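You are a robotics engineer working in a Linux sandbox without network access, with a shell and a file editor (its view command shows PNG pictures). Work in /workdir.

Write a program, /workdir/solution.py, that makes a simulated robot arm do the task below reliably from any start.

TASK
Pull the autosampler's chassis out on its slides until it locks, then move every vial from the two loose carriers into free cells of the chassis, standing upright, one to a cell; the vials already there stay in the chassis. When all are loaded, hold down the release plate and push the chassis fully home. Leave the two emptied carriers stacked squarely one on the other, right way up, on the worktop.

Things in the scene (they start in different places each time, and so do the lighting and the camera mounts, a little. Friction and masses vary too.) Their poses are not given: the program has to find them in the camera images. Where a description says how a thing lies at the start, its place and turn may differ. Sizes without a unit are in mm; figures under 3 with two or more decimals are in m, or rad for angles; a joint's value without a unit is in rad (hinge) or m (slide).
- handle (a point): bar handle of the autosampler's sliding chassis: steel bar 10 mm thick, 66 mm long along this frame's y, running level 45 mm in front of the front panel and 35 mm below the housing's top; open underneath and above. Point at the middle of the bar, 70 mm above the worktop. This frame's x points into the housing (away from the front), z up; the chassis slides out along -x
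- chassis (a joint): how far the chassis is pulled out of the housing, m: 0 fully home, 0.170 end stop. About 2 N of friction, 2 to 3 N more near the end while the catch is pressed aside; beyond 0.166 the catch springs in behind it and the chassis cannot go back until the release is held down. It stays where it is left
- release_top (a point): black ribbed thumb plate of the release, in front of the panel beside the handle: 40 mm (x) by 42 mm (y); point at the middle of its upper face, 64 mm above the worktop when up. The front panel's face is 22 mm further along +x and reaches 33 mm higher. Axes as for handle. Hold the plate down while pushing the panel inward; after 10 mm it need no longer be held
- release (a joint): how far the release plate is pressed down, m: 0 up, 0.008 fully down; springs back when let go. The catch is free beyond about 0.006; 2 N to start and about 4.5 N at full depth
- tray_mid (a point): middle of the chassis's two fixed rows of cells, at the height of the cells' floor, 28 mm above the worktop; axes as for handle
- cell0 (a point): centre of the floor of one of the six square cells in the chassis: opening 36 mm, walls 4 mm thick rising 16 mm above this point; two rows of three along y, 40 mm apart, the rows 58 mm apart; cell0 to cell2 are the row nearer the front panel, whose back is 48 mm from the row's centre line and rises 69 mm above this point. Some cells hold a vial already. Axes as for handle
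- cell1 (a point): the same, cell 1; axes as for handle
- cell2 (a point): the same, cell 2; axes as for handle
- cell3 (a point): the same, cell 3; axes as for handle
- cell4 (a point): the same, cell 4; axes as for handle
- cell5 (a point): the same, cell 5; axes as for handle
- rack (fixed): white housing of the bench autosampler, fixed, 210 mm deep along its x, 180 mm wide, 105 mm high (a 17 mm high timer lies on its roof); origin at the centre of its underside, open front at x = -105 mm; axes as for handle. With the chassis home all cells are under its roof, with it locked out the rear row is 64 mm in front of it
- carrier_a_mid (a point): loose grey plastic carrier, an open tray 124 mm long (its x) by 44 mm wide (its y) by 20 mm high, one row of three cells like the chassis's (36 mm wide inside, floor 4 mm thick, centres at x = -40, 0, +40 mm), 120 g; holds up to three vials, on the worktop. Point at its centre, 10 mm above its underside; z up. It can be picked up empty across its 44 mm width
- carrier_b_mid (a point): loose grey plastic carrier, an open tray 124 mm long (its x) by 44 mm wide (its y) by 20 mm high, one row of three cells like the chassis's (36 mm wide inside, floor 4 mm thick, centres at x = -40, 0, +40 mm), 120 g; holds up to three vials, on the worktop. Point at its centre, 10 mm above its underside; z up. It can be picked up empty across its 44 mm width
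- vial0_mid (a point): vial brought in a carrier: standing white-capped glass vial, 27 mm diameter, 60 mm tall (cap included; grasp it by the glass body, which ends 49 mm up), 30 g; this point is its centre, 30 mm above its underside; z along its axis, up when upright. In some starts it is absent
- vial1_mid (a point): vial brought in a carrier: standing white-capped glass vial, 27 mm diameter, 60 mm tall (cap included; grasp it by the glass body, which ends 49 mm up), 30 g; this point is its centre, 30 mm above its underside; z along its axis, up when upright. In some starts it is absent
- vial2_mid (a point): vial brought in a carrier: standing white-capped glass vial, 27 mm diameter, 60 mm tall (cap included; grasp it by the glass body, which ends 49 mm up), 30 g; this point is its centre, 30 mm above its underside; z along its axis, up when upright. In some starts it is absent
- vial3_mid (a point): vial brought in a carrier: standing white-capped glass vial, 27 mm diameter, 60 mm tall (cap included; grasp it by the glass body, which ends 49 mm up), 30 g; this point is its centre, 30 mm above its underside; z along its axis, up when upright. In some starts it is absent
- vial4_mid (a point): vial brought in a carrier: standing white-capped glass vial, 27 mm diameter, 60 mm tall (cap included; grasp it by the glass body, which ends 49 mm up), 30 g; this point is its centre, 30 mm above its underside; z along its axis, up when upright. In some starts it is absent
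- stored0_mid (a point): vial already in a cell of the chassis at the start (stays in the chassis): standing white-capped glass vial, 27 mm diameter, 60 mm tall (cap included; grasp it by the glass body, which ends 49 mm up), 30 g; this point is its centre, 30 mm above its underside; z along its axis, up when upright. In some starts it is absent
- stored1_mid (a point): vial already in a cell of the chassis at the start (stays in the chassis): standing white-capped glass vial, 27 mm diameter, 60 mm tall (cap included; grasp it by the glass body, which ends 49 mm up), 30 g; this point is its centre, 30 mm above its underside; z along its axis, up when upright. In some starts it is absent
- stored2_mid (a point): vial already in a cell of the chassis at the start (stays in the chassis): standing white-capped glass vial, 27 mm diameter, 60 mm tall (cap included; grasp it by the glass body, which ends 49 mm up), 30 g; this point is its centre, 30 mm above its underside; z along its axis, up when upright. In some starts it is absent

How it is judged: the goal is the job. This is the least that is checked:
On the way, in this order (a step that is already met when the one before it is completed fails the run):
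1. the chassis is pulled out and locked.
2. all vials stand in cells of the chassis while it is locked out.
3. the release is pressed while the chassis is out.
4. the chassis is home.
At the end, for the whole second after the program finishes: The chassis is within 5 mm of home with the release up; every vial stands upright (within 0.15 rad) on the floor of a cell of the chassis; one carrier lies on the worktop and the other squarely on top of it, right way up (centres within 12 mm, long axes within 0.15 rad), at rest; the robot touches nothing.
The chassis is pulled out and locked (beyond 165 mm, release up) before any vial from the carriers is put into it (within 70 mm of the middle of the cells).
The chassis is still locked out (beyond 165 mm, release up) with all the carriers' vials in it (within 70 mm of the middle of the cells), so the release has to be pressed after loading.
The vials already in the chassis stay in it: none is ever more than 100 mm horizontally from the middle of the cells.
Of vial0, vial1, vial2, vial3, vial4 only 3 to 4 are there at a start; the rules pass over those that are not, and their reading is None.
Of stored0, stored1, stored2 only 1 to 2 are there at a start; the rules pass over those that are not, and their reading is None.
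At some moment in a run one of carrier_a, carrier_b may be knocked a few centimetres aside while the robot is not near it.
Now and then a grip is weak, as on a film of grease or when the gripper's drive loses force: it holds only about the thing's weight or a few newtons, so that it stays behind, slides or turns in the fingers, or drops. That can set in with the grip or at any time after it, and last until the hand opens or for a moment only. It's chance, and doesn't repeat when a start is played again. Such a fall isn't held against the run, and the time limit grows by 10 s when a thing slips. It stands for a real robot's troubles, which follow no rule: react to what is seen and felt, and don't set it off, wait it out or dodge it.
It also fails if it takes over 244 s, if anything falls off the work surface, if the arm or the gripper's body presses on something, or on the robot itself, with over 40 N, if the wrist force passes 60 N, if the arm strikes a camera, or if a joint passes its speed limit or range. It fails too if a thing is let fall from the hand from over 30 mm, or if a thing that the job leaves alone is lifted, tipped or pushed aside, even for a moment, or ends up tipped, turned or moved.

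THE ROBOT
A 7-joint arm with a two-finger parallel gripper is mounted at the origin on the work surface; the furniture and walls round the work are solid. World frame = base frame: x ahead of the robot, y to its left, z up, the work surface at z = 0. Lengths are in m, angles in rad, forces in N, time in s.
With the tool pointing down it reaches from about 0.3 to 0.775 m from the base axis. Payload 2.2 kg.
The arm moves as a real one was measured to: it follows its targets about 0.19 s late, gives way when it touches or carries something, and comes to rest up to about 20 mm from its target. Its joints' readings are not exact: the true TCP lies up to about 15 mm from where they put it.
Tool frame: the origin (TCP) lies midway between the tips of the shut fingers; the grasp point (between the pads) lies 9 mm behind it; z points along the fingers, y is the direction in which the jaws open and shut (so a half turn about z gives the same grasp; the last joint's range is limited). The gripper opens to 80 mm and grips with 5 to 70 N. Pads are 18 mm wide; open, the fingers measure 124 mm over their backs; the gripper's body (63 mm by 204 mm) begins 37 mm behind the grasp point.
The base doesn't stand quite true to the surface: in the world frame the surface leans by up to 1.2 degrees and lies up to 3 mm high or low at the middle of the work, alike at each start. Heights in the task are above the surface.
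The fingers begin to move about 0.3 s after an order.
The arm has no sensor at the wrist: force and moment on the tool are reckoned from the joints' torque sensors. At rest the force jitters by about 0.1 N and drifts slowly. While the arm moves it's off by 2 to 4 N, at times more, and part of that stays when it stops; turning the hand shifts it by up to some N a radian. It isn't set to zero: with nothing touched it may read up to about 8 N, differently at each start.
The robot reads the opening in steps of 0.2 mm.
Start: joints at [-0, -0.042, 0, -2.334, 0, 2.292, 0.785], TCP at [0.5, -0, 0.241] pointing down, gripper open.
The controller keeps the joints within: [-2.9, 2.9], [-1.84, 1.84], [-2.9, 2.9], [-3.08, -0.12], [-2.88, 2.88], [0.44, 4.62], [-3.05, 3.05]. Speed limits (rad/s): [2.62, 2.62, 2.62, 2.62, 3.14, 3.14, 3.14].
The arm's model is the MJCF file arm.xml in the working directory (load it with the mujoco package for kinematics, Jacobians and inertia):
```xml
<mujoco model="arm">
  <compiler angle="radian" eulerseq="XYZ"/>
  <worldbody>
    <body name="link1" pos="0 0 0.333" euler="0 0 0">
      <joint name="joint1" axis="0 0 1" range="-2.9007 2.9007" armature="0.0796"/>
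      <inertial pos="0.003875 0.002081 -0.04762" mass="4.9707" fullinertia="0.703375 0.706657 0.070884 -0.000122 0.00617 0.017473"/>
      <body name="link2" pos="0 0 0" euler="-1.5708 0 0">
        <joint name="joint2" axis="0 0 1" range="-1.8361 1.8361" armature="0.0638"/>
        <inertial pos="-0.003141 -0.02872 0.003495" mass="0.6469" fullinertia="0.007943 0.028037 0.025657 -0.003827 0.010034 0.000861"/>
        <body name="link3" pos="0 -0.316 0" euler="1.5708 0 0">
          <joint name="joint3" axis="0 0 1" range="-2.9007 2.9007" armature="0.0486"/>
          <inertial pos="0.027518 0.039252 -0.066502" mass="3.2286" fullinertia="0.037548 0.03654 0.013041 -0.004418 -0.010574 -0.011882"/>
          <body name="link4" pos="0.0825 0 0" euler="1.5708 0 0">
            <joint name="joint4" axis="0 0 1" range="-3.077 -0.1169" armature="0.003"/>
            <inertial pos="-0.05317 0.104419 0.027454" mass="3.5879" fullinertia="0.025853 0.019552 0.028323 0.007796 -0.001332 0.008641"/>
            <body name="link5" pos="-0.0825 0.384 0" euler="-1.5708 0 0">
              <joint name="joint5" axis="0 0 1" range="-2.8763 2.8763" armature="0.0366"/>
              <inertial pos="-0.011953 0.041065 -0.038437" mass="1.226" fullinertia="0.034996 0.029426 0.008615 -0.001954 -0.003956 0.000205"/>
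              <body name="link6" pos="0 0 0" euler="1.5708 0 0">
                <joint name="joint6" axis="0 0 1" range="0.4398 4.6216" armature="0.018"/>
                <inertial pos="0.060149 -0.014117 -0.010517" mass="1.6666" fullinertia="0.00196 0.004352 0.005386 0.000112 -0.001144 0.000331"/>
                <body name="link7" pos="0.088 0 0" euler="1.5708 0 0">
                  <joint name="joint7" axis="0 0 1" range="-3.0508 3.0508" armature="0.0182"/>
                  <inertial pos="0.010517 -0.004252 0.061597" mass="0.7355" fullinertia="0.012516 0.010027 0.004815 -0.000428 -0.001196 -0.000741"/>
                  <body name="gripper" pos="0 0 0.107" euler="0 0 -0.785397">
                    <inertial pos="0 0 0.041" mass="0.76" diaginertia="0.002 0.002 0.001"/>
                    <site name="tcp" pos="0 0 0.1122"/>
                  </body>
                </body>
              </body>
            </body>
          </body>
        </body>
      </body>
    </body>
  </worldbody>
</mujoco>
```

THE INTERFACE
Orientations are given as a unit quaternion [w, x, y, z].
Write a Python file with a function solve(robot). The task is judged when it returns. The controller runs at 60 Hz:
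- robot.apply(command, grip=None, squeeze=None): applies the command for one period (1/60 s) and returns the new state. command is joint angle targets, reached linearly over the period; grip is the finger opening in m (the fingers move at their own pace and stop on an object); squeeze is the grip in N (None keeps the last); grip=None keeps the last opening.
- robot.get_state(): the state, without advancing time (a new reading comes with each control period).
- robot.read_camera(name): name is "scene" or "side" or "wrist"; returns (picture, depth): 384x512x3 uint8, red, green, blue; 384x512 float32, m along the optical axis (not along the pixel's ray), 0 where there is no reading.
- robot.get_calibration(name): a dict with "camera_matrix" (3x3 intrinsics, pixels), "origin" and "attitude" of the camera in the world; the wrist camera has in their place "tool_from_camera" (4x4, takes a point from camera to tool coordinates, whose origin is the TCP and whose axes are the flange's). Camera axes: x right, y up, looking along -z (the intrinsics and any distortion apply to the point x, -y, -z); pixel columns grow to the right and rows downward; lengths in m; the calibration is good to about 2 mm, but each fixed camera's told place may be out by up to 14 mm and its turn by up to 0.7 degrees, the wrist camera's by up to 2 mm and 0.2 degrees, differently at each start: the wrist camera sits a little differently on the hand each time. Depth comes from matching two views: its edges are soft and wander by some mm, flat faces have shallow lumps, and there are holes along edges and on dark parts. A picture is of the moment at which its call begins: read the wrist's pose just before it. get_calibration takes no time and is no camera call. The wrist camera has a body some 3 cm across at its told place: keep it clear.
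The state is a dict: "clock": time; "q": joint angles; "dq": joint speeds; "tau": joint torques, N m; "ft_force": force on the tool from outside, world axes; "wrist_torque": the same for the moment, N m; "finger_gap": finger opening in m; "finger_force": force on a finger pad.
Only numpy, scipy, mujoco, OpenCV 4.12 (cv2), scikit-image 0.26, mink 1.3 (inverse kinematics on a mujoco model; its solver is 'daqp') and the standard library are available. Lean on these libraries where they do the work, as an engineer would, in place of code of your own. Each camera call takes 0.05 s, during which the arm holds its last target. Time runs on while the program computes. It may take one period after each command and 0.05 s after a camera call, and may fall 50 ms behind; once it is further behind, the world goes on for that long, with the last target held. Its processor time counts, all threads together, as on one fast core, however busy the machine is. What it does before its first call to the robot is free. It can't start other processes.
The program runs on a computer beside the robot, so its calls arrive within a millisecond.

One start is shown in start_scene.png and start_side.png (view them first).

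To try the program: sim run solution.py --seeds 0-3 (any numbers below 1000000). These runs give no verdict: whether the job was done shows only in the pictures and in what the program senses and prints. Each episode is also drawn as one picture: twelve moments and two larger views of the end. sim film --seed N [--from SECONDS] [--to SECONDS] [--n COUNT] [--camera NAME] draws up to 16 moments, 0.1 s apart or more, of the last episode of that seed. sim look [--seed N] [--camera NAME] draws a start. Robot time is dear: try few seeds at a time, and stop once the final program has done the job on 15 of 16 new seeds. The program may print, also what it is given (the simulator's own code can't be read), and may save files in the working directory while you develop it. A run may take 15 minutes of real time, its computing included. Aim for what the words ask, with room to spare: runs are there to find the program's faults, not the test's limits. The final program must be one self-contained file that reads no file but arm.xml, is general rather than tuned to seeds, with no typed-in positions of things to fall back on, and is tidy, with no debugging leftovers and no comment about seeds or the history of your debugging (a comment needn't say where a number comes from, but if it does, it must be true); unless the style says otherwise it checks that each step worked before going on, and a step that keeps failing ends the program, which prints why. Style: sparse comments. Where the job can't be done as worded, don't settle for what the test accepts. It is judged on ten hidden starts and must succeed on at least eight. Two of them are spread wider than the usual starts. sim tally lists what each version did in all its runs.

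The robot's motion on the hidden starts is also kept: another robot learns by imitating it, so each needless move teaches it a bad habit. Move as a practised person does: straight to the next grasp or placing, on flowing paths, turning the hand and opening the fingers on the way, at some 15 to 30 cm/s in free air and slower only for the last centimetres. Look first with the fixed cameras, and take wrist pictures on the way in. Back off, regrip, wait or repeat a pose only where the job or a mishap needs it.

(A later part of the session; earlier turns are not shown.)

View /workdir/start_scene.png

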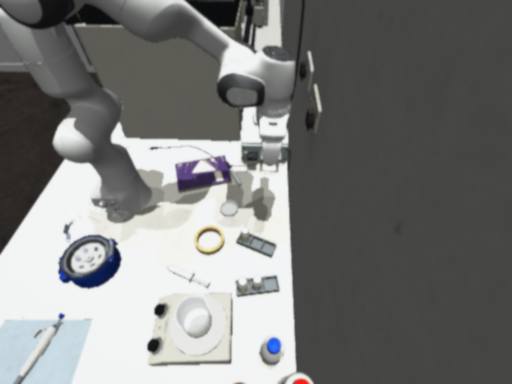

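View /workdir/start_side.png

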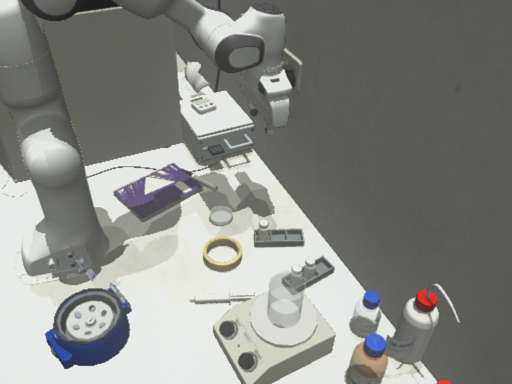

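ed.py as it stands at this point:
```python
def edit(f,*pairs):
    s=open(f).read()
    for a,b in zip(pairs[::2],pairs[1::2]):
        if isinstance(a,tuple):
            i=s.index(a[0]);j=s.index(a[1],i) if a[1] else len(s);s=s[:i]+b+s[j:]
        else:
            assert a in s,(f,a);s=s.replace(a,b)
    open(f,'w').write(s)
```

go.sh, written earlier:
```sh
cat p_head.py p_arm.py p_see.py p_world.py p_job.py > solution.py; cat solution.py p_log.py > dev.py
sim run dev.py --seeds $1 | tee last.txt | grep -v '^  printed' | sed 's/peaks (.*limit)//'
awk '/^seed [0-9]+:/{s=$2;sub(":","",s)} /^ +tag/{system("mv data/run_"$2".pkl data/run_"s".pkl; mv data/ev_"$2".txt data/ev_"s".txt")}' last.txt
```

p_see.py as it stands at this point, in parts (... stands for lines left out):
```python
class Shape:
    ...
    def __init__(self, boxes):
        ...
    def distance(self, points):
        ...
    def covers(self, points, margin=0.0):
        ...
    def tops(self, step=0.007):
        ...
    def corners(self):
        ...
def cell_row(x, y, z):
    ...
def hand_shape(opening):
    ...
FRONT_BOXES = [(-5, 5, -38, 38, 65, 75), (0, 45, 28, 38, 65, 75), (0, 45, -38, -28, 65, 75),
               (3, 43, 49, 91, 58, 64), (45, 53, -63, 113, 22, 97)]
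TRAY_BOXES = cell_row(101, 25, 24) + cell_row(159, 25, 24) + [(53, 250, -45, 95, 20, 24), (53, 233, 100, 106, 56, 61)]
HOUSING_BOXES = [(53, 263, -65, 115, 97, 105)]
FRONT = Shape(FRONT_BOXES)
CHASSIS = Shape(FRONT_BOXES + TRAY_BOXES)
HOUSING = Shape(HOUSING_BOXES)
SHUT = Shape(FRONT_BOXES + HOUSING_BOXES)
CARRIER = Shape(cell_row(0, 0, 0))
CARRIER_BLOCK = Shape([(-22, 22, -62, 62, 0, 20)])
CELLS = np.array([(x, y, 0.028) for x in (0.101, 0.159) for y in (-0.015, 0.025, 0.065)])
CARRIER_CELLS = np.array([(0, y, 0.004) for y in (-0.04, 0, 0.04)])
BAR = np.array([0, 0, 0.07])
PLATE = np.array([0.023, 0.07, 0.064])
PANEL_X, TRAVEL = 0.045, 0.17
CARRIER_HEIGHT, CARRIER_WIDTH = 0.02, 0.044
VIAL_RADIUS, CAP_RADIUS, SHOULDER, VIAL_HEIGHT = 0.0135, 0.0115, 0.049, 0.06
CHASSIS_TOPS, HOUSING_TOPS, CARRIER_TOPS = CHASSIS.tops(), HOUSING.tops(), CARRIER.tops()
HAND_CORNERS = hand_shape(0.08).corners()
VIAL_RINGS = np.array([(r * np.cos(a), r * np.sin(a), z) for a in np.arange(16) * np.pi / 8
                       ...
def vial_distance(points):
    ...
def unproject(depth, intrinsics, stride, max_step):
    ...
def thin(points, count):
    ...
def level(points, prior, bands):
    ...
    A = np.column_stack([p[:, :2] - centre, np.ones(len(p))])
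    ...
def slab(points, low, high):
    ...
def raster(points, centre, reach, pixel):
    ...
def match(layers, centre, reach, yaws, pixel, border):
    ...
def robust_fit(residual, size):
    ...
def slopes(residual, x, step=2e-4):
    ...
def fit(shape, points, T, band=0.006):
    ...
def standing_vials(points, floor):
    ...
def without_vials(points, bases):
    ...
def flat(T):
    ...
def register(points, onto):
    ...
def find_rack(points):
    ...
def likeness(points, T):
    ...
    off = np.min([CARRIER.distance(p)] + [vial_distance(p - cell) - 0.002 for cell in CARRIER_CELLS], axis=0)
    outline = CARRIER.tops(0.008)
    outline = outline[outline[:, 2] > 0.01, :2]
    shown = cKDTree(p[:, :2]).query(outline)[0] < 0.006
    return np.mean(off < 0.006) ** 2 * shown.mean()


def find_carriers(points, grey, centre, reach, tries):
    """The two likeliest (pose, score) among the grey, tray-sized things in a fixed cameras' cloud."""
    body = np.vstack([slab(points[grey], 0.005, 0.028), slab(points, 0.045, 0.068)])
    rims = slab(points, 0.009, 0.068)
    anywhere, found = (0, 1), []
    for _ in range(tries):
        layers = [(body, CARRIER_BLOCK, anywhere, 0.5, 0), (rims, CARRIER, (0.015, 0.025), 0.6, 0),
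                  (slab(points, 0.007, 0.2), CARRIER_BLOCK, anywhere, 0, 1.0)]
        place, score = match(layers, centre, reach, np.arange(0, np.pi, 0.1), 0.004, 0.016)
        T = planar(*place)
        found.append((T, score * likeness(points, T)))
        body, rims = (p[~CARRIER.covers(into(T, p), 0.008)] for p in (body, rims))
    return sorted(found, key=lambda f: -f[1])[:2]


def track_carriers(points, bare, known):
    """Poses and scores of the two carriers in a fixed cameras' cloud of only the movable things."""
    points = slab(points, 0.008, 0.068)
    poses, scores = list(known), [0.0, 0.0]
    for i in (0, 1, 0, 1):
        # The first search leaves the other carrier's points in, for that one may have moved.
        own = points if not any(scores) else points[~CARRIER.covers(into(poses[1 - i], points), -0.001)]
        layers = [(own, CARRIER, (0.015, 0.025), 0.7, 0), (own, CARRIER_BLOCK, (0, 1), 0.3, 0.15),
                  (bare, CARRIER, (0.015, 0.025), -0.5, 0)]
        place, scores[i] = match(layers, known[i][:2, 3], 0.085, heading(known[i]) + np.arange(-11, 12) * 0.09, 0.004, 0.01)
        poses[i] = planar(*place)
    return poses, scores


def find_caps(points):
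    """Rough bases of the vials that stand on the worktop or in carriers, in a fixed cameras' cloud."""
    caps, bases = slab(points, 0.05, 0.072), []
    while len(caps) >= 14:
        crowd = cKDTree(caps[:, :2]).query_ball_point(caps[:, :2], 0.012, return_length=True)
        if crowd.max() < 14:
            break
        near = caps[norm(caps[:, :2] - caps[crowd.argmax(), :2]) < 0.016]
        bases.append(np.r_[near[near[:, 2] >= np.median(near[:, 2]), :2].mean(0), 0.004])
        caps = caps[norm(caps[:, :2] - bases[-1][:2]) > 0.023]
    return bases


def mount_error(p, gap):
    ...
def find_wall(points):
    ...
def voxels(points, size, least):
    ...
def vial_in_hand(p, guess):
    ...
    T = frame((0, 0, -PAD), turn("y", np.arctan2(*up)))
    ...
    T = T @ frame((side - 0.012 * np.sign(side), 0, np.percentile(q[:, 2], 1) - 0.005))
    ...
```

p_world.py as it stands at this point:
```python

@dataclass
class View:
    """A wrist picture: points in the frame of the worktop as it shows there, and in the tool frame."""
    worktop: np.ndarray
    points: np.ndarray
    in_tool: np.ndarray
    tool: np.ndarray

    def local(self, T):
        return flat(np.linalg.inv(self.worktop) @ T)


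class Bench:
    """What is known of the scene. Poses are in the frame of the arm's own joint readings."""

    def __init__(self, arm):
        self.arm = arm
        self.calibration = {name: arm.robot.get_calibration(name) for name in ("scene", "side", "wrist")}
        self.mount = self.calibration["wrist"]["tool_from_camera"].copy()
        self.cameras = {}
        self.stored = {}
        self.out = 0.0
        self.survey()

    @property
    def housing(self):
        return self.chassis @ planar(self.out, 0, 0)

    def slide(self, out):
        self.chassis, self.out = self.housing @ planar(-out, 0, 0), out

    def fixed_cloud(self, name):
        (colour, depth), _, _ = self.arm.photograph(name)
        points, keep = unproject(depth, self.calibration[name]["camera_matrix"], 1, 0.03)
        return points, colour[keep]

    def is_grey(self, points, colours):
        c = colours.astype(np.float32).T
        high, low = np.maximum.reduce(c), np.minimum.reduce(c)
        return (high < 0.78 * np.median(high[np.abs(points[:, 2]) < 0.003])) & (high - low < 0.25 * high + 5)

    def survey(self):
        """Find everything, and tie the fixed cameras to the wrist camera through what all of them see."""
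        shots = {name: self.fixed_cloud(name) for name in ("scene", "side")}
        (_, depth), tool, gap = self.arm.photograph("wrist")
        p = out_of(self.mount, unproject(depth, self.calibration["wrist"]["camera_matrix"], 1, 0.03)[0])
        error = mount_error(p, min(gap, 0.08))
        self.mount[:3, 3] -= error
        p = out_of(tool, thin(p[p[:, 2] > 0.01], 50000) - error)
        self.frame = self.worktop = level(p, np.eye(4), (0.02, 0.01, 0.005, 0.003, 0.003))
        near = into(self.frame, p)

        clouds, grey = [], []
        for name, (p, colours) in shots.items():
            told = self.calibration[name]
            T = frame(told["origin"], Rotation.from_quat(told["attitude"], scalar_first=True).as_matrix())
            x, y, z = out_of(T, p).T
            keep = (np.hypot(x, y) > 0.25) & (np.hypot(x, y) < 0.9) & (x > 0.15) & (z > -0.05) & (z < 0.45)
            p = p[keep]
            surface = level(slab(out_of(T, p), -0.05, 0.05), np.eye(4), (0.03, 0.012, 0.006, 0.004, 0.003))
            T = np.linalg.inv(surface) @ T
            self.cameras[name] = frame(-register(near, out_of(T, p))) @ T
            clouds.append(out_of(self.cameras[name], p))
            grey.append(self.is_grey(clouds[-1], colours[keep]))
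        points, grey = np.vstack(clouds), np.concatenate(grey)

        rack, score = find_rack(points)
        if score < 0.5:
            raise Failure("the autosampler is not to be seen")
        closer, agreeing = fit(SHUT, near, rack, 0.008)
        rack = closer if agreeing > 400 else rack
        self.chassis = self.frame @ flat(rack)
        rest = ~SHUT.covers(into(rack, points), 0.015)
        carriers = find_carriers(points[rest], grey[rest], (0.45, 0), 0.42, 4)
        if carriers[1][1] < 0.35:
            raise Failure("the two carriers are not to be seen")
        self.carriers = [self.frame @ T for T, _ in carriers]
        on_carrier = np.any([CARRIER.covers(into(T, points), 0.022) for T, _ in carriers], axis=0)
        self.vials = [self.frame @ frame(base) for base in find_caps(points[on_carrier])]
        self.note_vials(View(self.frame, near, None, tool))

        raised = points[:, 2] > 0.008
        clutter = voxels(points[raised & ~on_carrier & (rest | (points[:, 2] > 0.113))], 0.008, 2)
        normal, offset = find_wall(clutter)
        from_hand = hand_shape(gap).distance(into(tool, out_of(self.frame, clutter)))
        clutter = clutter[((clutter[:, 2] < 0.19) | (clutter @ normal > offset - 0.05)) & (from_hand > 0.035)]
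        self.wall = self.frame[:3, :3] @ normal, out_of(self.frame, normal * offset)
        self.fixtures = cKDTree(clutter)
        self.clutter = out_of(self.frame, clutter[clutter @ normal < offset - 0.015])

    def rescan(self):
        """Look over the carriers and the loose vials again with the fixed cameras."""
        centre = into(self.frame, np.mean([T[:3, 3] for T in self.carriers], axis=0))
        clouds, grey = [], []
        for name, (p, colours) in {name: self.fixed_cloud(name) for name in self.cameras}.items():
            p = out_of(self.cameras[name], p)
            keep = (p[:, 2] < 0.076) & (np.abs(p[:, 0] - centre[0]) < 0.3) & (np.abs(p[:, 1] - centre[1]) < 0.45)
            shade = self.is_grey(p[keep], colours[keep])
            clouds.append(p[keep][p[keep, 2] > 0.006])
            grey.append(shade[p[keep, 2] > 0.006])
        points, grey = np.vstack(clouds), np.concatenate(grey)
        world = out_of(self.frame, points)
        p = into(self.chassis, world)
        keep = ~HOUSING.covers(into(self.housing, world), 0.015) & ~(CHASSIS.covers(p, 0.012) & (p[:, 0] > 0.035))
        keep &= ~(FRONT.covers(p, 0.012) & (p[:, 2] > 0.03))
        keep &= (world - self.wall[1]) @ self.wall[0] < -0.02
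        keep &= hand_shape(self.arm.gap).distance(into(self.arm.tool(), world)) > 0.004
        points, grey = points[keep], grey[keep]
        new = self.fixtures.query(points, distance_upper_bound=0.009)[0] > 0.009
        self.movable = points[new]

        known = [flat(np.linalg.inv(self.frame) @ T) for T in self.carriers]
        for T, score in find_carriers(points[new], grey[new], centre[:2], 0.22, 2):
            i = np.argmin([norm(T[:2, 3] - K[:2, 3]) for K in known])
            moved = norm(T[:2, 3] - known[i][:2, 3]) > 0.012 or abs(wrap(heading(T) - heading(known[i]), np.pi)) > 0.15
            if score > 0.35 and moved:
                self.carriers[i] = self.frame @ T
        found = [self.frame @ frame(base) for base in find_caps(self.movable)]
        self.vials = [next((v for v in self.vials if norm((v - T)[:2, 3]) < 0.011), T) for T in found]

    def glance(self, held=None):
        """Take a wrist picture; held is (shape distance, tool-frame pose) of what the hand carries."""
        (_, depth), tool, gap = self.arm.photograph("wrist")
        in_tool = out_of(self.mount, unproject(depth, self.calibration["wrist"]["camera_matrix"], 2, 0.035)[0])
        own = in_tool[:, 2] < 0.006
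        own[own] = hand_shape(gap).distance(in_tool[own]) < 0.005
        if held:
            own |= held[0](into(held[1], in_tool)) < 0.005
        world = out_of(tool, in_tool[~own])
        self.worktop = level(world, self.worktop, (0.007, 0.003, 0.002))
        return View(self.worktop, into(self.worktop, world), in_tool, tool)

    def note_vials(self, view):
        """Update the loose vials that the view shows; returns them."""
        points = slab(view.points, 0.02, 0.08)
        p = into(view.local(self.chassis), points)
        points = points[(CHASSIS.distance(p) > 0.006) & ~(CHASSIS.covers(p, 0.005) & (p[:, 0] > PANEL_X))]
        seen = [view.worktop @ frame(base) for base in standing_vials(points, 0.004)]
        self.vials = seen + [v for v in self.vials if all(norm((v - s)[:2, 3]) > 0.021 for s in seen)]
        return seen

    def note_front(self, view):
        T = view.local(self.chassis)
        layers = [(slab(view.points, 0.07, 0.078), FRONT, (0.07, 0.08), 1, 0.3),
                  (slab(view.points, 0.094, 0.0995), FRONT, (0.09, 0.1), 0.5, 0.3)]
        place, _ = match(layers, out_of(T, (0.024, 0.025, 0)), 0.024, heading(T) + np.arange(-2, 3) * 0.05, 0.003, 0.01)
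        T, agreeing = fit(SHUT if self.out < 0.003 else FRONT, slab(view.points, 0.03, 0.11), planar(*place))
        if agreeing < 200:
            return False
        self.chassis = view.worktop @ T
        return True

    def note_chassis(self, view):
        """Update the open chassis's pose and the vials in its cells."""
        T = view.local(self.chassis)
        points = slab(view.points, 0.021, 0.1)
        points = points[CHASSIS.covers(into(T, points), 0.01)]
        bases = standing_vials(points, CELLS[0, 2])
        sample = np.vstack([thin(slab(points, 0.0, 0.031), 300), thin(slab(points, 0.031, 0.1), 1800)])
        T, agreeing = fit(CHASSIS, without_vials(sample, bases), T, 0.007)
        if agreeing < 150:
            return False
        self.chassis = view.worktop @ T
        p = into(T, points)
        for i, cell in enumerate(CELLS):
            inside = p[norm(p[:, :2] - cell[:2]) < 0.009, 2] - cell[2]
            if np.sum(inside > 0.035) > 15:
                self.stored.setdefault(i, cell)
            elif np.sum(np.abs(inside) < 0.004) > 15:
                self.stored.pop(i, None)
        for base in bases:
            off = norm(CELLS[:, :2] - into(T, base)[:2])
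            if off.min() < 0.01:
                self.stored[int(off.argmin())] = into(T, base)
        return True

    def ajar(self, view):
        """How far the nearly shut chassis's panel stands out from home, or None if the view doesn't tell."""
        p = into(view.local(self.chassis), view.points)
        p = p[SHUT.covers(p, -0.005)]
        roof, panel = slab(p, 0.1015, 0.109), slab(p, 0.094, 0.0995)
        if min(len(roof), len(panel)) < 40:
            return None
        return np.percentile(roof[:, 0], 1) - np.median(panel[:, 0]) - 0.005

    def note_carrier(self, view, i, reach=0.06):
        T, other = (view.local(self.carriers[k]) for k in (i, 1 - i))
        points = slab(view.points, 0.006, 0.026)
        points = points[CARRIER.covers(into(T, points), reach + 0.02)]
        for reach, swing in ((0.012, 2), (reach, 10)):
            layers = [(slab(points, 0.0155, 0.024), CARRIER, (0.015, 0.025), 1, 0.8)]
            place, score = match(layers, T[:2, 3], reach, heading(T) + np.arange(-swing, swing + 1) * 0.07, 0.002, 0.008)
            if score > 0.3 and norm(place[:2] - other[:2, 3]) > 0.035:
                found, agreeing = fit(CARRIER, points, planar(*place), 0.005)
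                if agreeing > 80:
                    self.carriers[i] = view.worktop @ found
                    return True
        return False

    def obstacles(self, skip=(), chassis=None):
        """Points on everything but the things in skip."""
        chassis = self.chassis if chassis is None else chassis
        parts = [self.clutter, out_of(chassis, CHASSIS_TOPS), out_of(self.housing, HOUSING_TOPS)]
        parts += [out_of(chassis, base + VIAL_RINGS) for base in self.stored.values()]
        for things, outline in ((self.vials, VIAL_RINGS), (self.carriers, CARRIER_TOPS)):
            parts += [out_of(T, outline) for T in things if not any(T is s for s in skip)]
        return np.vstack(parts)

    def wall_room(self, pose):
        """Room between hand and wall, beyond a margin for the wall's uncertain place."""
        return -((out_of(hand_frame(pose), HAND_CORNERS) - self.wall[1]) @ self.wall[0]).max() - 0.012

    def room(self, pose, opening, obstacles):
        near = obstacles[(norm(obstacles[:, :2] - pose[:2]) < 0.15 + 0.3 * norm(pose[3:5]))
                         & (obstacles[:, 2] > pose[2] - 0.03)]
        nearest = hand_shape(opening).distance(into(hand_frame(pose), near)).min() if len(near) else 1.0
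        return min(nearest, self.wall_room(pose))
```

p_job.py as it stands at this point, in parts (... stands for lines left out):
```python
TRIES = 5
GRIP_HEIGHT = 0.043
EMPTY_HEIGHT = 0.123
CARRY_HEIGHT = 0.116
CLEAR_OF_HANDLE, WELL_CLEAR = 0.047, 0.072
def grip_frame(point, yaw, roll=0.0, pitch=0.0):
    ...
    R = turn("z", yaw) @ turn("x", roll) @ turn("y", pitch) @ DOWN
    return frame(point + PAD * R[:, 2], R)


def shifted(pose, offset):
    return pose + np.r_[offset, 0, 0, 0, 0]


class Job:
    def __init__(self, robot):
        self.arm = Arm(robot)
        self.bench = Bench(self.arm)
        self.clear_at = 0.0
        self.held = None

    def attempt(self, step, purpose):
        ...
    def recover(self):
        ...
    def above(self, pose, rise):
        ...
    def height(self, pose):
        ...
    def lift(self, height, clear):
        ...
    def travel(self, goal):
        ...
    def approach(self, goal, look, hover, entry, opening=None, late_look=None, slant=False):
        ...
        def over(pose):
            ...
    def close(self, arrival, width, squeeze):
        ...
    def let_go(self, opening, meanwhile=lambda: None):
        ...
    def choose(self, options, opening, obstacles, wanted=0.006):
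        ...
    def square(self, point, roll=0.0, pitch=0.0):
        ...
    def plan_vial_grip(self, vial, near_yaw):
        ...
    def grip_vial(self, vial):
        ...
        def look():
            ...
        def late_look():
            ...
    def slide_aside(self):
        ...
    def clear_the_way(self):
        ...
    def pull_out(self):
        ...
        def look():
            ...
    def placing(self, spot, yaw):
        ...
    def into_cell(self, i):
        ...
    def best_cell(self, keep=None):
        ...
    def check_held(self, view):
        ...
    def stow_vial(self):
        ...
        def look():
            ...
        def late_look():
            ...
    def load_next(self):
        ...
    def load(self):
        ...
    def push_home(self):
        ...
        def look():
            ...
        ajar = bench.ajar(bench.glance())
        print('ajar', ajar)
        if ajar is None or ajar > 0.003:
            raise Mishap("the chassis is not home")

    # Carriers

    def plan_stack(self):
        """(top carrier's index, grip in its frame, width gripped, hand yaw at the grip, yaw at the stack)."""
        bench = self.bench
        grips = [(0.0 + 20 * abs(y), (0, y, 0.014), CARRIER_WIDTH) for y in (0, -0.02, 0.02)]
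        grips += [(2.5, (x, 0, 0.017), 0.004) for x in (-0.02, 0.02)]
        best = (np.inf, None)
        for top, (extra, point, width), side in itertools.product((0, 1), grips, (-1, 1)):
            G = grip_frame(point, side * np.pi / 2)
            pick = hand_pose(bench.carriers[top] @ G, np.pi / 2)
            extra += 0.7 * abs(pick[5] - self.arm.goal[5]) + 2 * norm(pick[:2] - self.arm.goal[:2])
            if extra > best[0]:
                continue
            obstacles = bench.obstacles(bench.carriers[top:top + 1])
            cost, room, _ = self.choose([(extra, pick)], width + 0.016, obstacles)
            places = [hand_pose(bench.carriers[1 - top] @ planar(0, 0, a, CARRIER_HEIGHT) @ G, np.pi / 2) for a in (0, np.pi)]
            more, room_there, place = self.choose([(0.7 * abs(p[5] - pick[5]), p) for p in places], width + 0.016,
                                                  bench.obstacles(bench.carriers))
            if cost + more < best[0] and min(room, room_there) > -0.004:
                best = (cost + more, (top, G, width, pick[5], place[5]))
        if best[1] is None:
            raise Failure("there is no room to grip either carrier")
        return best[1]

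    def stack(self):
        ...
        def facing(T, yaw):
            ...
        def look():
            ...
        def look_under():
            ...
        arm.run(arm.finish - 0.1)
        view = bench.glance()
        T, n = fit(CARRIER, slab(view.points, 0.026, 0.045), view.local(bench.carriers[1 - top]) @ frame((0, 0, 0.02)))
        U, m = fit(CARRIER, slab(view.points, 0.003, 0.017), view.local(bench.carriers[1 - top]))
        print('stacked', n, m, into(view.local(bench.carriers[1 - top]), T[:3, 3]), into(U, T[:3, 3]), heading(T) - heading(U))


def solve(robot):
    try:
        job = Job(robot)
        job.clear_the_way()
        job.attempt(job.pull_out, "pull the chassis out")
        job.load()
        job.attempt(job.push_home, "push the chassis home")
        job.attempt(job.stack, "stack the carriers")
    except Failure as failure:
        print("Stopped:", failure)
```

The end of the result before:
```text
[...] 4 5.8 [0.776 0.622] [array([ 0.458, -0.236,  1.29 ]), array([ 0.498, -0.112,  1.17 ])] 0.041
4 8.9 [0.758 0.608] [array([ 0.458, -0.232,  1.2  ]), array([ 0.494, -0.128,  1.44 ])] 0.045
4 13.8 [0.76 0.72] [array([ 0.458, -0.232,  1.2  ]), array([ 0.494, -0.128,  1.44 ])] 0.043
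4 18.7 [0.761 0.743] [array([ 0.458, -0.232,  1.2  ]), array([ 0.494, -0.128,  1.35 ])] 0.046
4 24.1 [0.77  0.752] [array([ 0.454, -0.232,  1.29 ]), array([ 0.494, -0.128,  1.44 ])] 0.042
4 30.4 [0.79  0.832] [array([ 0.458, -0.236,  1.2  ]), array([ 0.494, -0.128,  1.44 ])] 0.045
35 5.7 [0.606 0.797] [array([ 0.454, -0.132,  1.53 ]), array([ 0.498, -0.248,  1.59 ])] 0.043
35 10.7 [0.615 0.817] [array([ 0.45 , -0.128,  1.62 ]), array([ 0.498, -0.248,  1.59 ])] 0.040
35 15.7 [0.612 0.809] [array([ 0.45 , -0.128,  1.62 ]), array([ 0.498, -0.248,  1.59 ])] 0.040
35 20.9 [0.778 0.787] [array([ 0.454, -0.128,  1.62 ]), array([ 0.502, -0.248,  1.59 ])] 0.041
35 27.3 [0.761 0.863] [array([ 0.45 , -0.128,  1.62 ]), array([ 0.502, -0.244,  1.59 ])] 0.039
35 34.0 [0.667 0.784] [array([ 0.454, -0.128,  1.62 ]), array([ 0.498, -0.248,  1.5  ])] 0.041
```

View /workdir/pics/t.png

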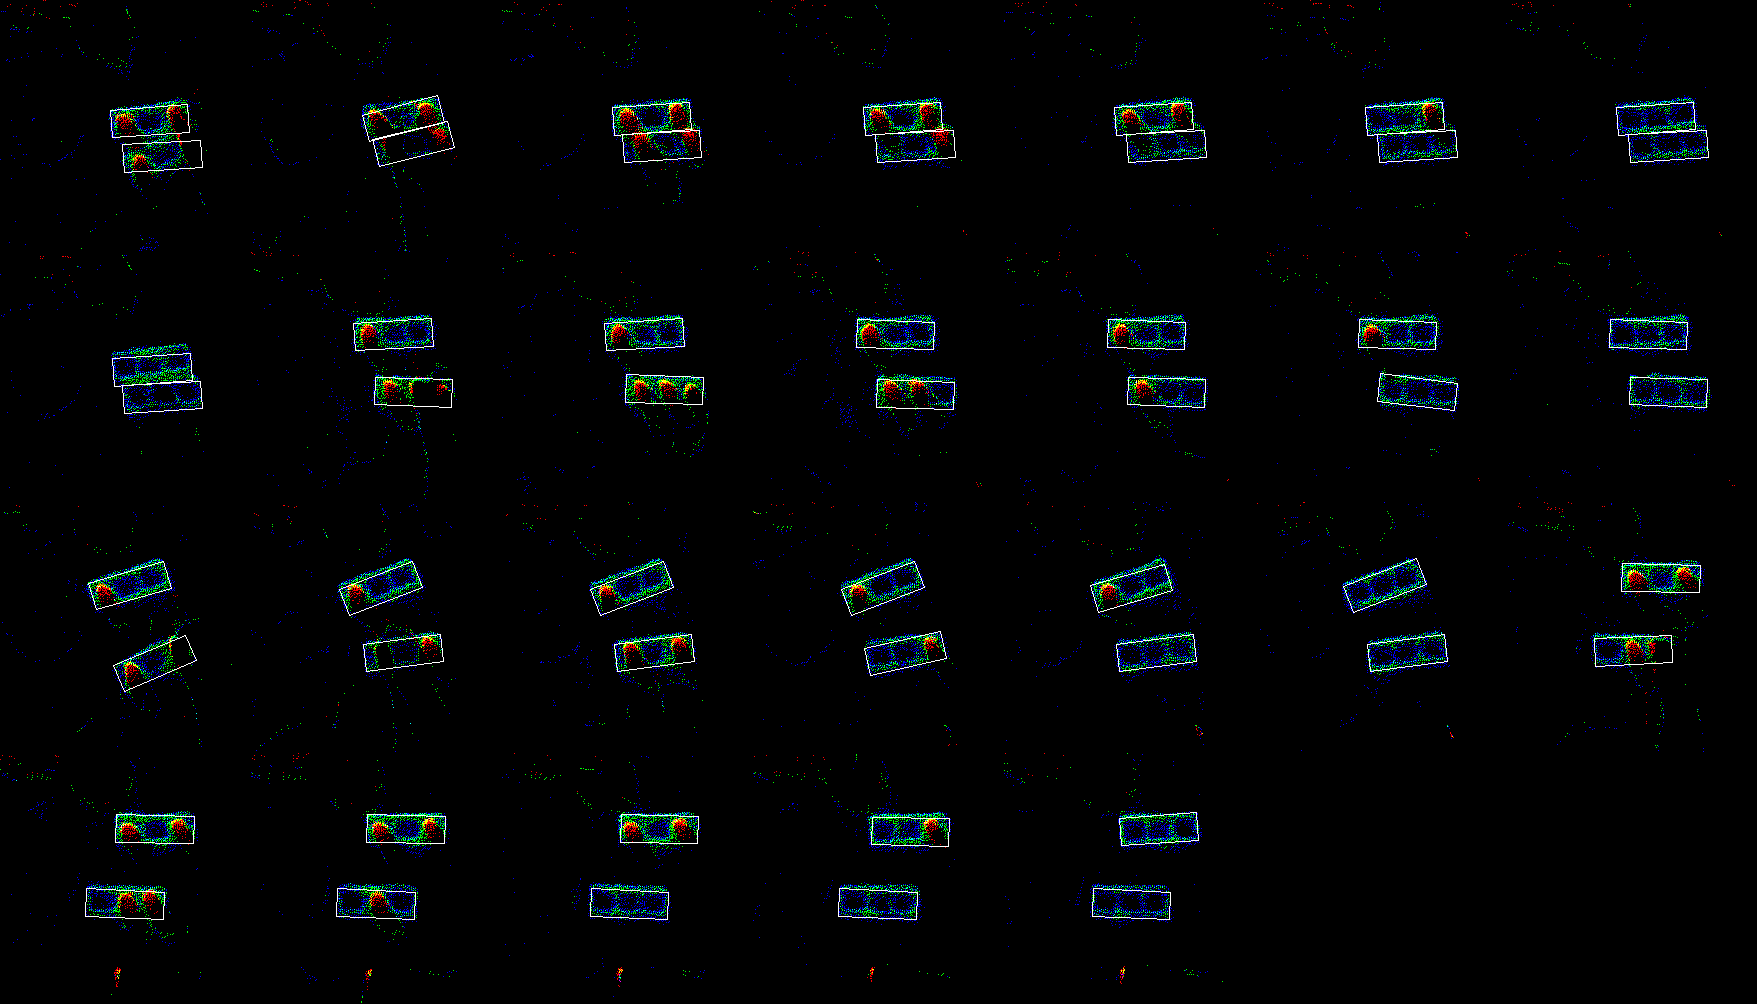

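```bash
cd /workdir; python - <<'E'
from ed import edit
edit('p_see.py',("    poses, scores = list(known)","def find_caps("),'''
    def search(around, points):
        layers = [(points, CARRIER, (0.015, 0.025), 0.7, 0), (points, CARRIER_BLOCK, (0, 1), 0.3, 0.15),
                  (bare, CARRIER, (0.015, 0.025), -0.5, 0)]
        place, score = match(layers, around[:2, 3], 0.085, heading(around) + np.arange(-11, 12) * 0.09, 0.004, 0.01)
        return planar(*place), score

    found = [search(known[0], points)] * 2
    first = np.argmin([norm((found[0][0] - T)[:2, 3]) for T in known])
    for i in (1 - first, first, 1 - first):
        found[i] = search(known[i], points[~CARRIER.covers(into(found[1 - i][0], points), -0.001)])
    return found


''',"Poses and scores of the two carriers in","(pose, score) of each of the two carriers in","len(caps) >= 14","len(caps) >= 24","crowd.max() < 14","crowd.max() < 24",
"def find_carriers(points, grey, centre, reach, tries):","def find_carriers(points, grey):","for _ in range(tries):","for _ in range(4):","match(layers, centre, reach, np.arange(0","match(layers, (0.45, 0), 0.42, np.arange(0")
edit('p_world.py',"grey[rest], (0.45, 0), 0.42, 4)","grey[rest])",
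("        centre = into(self.frame, np.mean","        world = out_of(self.frame, points)"),'''        shots = {name: self.fixed_cloud(name)[0] for name in self.cameras}
        points = np.vstack([out_of(self.cameras[name], p) for name, p in shots.items()])
        points = points[(points[:, 2] < 0.076) & (points[:, 0] > 0.2) & (np.abs(points[:, 1]) < 0.5)]
        bare, points = slab(points, -0.01, 0.003), slab(points, 0.006, 0.076)
''',("        points, grey = points[keep], grey[keep]","        found = [self.frame @ frame(base)"),'''        points = points[keep]
        self.movable = points[self.fixtures.query(points, distance_upper_bound=0.009)[0] > 0.009]

        known = [flat(np.linalg.inv(self.frame) @ T) for T in self.carriers]
        for i, (T, score) in enumerate(track_carriers(self.movable, bare, known)):
            moved = norm((T - known[i])[:2, 3]) > 0.012 or abs(wrap(heading(T) - heading(known[i]), np.pi)) > 0.15
            if score > 0.45 and moved and self.upper is None:
                self.carriers[i] = self.frame @ T
''',"        self.out = 0.0\n","        self.out = 0.0\n        self.upper = None\n",
("    def note_carrier(","    def obstacles("),'''    def note_carrier(self, view, i, reach=0.012, base=0.0, around=None):
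        """Update a carrier whose underside is at the height base; False if it doesn't show."""
        T = view.local(self.carriers[i] if around is None else around)
        points = slab(view.points, base + 0.006, base + 0.026) - (0, 0, base)
        points = points[CARRIER.covers(into(T, points), reach + 0.03)]
        other = view.local(self.carriers[1 - i])
        if base == 0 and self.upper is None:
            points = points[~CARRIER.covers(into(other, points), -0.003)]
        layers = [(slab(points, 0.0155, 0.024), CARRIER, (0.015, 0.025), 1, 0.8)]
        swing = 2 if reach < 0.02 else 10
        place, score = match(layers, T[:2, 3], reach, heading(T) + np.arange(-swing, swing + 1) * 0.07, 0.002, 0.008)
        T, agreeing = fit(CARRIER, points, planar(*place), 0.005)
        if score < 0.3 or agreeing < 80:
            return False
        self.carriers[i] = view.worktop @ T @ frame((0, 0, base))
        return True

''')
edit('p_job.py',("    def plan_stack","def solve("),'''    def plan_stack(self, tops, extra_obstacles=np.zeros((0, 3))):
        """Choose the carrier to lift and the grip: across its width, or on one wall where that has no room."""
        bench, here = self.bench, self.arm.goal
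        grips = [(20 * abs(y), (0, y, 0.014), CARRIER_WIDTH) for y in (0, -0.02, 0.02)]
        grips += [(2.5, (x, 0, 0.017), 0.004) for x in (-0.02, 0.02)]
        best, plan = np.inf, None
        for top in tops:
            beside = extra_obstacles[~CARRIER.covers(into(bench.carriers[top], extra_obstacles), 0.008)]
            at_pick = np.vstack([bench.obstacles([bench.carriers[top]]), beside])
            at_stack = bench.obstacles(bench.carriers)
            for (cost, point, width), side in itertools.product(grips, (-1, 1)):
                G = grip_frame(point, side * np.pi / 2)
                pick = hand_pose(bench.carriers[top] @ G, np.pi / 2)
                cost += 0.7 * abs(pick[5] - here[5]) + 2 * norm(pick[:2] - here[:2])
                if cost >= best:
                    continue
                cost, room, _ = self.choose([(cost, pick)], width + 0.016, at_pick)
                places = [hand_pose(bench.carriers[1 - top] @ planar(0, 0, a, CARRIER_HEIGHT) @ G, np.pi / 2)
                          for a in (0, np.pi)]
                more, room_there, place = self.choose([(0.7 * abs(p[5] - pick[5]), p) for p in places],
                                                      width + 0.016, at_stack)
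                if cost + more < best and min(room, room_there) > -0.003:
                    best, plan = cost + more, StackPlan(top, G, width, pick, place[5])
        if plan is None:
            raise Mishap("there is no room to grip a carrier")
        return plan

    def stack(self):
        arm, bench = self.arm, self.bench
        plan = self.plan_stack((0, 1) if bench.upper is None else (bench.upper,))
        top, base = plan.top, 0.0 if bench.upper is None else CARRIER_HEIGHT

        def look():
            nonlocal plan
            view = bench.glance()
            if not (bench.note_carrier(view, top, 0.012, base) or bench.note_carrier(view, top, 0.06, base)):
                raise Mishap("the carrier does not show where it was expected")
            if bench.upper is None:
                bench.note_carrier(view, 1 - top)
            plan = self.plan_stack([top], out_of(view.worktop, voxels(slab(view.points, base + 0.012, 0.1), 0.004, 3)))
            arm.opening = plan.width + 0.016
            return plan.pick

        def late_look():
            bench.note_carrier(bench.glance(), top, 0.008, base)
            return hand_pose(bench.carriers[top] @ plan.grip, plan.pick[5])

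        def place():
            T = bench.carriers[1 - top] @ frame((0, 0, CARRIER_HEIGHT + 0.0015))
            poses = (hand_pose(T @ planar(0, 0, a) @ plan.grip, plan.yaw) for a in (0, np.pi))
            return min(poses, key=lambda pose: abs(pose[5] - plan.yaw))

        def look_under():
            if bench.upper is None:
                view = bench.glance((CARRIER_BLOCK.distance, self.held))
                bench.note_carrier(view, 1 - top)
            return place()

        arrival = self.approach(plan.pick, look, 0.11 + base, 0.05 + base, plan.width + 0.016, late_look)
        print('stack', top, plan.grip[:3, 3], plan.width, plan.pick[5], plan.yaw)
        self.close(arrival, plan.width, 35.0)
        self.held, arm.least_gap = np.linalg.inv(plan.grip), plan.width - 0.002
        self.lift(0.05, 0.024 - base)
        arm.run(self.approach(place(), look_under, 0.05, 0.042) - 0.15)
        self.let_go(plan.width + 0.016)
        self.lift(0.13, 0.02)
        arm.run(arm.finish - 0.15)
        lower = bench.carriers[1 - top]
        if not bench.note_carrier(bench.glance(), top, 0.03, CARRIER_HEIGHT, lower):
            bench.upper = None
            raise Mishap("no carrier lies on top of the other")
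        bench.upper = top
        off = np.linalg.inv(lower) @ bench.carriers[top]
        print('stacked', off[:3, 3], wrap(heading(off), np.pi))
        if norm(off[:2, 3]) > 0.007 or abs(wrap(heading(off), np.pi)) > 0.08:
            raise Mishap("the carriers are not square")


''',"class Job:",'''@dataclass
class StackPlan:
    top: int
    grip: np.ndarray
    width: float
    pick: np.ndarray
    yaw: float


class Job:''')
E
bash go.sh 27,40-50 | grep -v -e pulled -e pressed -e pushed -e tag -e drawn
```

```text
seed 27: ran (60.79 s, 1.27 s of it while the program computed)
  : {'wrist_N': 12.95, 'joint_speed': 0.66}
    ajar -5.322315483216166e-05
    stack 1 [0.    0.02  0.005] 0.044 3.0738134723897836 3.063208962246618
    43.3 s, trying to stack the carriers: the fingers shut to 48 mm, not 44 mm
    stack 0 [0.    0.02  0.005] 0.044 3.068879749083121 3.064119994064237
    47.0 s, trying to stack the carriers: the fingers shut to 48 mm, not 44 mm
    stack 0 [ 0.    -0.02   0.005] 0.044 3.0913838756811884 3.082350080081177
    50.6 s, trying to stack the carriers: the fingers shut to 48 mm, not 44 mm
    stack 1 [0.    0.02  0.005] 0.044 3.0771747373091376 3.0866979057650656
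    54.3 s, trying to stack the carriers: the fingers shut to 48 mm, not 44 mm
    stack 1 [ 0.    -0.02   0.005] 0.044 3.0685153820842856 3.0679759491294583
    58.0 s, trying to stack the carriers: the fingers shut to 48 mm, not 44 mm
    Stopped: could not stack the carriers in 5 tries
seed 40: ran (44.76 s, 0.64 s of it while the program computed)
  : {'wrist_N': 18.5, 'joint_speed': 0.62}
    32.1 s, trying to load a vial: the hand is blocked
    ajar 0.00017350021216297213
    stack 0 [ 0.    -0.02   0.005] 0.044 2.8504017899510528 2.960796326794897
    stacked [-0.0019  0.0011  0.0187] -0.007416522308712592
seed 41: ran (38.2 s, 0.93 s of it while the program computed)
  : {'wrist_N': 12.27, 'joint_speed': 0.79}
    23.2 s, trying to load a vial: the hand is blocked
    while backing off: the hand is blocked
    23.5 s, trying to load a vial: the hand is blocked
    ajar 0.00029329083508091314
    stack 0 [0.    0.    0.005] 0.044 3.5445185113050988 3.170796326794896
    stacked [-0.0007  0.0008  0.0201] -0.0021167645945758817
seed 42: ran (50.9 s, 0.87 s of it while the program computed)
  : {'wrist_N': 13.28, 'joint_speed': 0.63}
    ajar -0.0005712446753954699
    stack 0 [ 0.    -0.02   0.005] 0.044 3.4997314439475637 3.470796326794897
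    34.0 s, trying to stack the carriers: no carrier lies on top of the other
    stack 1 [ 0.    -0.02   0.005] 0.044 3.510013796560542 3.502972265362507
    37.2 s, trying to stack the carriers: the fingers shut to 48 mm, not 44 mm
    stack 1 [ 0.    -0.02   0.005] 0.044 3.5003140005027484 3.502972265362507
    40.8 s, trying to stack the carriers: the fingers shut to 48 mm, not 44 mm
    stack 1 [ 0.    -0.02   0.005] 0.044 3.470443078031165 3.502972265362507
    44.6 s, trying to stack the carriers: the fingers shut to 48 mm, not 44 mm
    stack 1 [ 0.    -0.02   0.005] 0.044 3.4765078605684128 3.502972265362507
    48.1 s, trying to stack the carriers: the fingers shut to 48 mm, not 44 mm
    Stopped: could not stack the carriers in 5 tries
seed 43: ran (43.02 s, 0.8 s of it while the program computed)
  : {'wrist_N': 13.54, 'joint_speed': 0.8}
    28.7 s, trying to load a vial: the hand is blocked
    while backing off: the hand is blocked
    29.0 s, trying to load a vial: the hand is blocked
    ajar 0.00015094207577912456
    stack 1 [ 0.    -0.02   0.005] 0.044 3.5286956180316027 3.1607963267948964
    stacked [0.0005 0.0006 0.0176] -0.013498884533497346
seed 44: ran (47.38 s, 0.84 s of it while the program computed)
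  : {'wrist_N': 13.54, 'joint_speed': 0.65}
    ajar 0.00039454904821663046
    stack 0 [0.    0.    0.005] 0.044 0.664673682700303 0.2292036732051035
    stacked [-0.001   0.0014  0.0181] -0.0006453780750530491
seed 45: ran (41.67 s, 0.75 s of it while the program computed)
  : {'wrist_N': 13.11, 'joint_speed': 0.62}
    ajar 0.0003069126340465552
    stack 0 [0.02  0.    0.008] 0.004 3.0416119560137194 3.0707963267948966
    stacked [-0.0014  0.0012  0.0195] 0.0005063482422575927
seed 46: ran (38.38 s, 0.62 s of it while the program computed)
  : {'wrist_N': 13.87, 'joint_speed': 0.66}
    ajar -0.0007597340824598035
    stack 0 [0.    0.    0.005] 0.044 3.5404642160630546 2.5156741724242853
    stacked [0.0005 0.0001 0.0214] 0.002210176615739634
seed 47: ran (37.41 s, 0.76 s of it while the program computed)
  : {'wrist_N': 18.42, 'joint_speed': 0.61}
    ajar -0.0008294607962620907
    stack 0 [0.    0.    0.005] 0.044 3.810878477378413 3.390796326794897
    stacked [-0.0021  0.0022  0.0199] -0.0014051854491425875
seed 48: ran (44.28 s, 0.74 s of it while the program computed)
  : {'wrist_N': 12.17, 'joint_speed': 0.64}
    ajar 0.00033326455046560084
    stack 1 [0.    0.    0.005] 0.044 3.1274538226771913 3.1849624698273953
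    stacked [0.0003 0.0005 0.0208] -0.001628238841798968
seed 49: ran (42.57 s, 1.23 s of it while the program computed)
  : {'wrist_N': 13.91, 'joint_speed': 0.68}
    2.2 s, trying to pull the chassis out: the hand is blocked
    32.4 s, trying to load a vial: the hand is blocked
    ajar 0.0003731219002635804
    37.6 s, trying to stack the carriers: there is no room to grip a carrier
    38.6 s, trying to stack the carriers: there is no room to grip a carrier
    39.3 s, trying to stack the carriers: there is no room to grip a carrier
    39.9 s, trying to stack the carriers: there is no room to grip a carrier
    40.6 s, trying to stack the carriers: there is no room to grip a carrier
    Stopped: could not stack the carriers in 5 tries
seed 50: ran (47.01 s, 1.06 s of it while the program computed)
  : {'wrist_N': 12.57, 'joint_speed': 0.8}
    32.3 s, trying to load a vial: the hand is blocked
    while backing off: the hand is blocked
    32.6 s, trying to load a vial: the hand is blocked
    ajar 0.00024121635072325582
    stack 0 [0.    0.    0.005] 0.044 3.3051092858627324 3.170796326794896
    stacked [-0.0013  0.0003  0.0195] -0.010228181879010867
12 run
```

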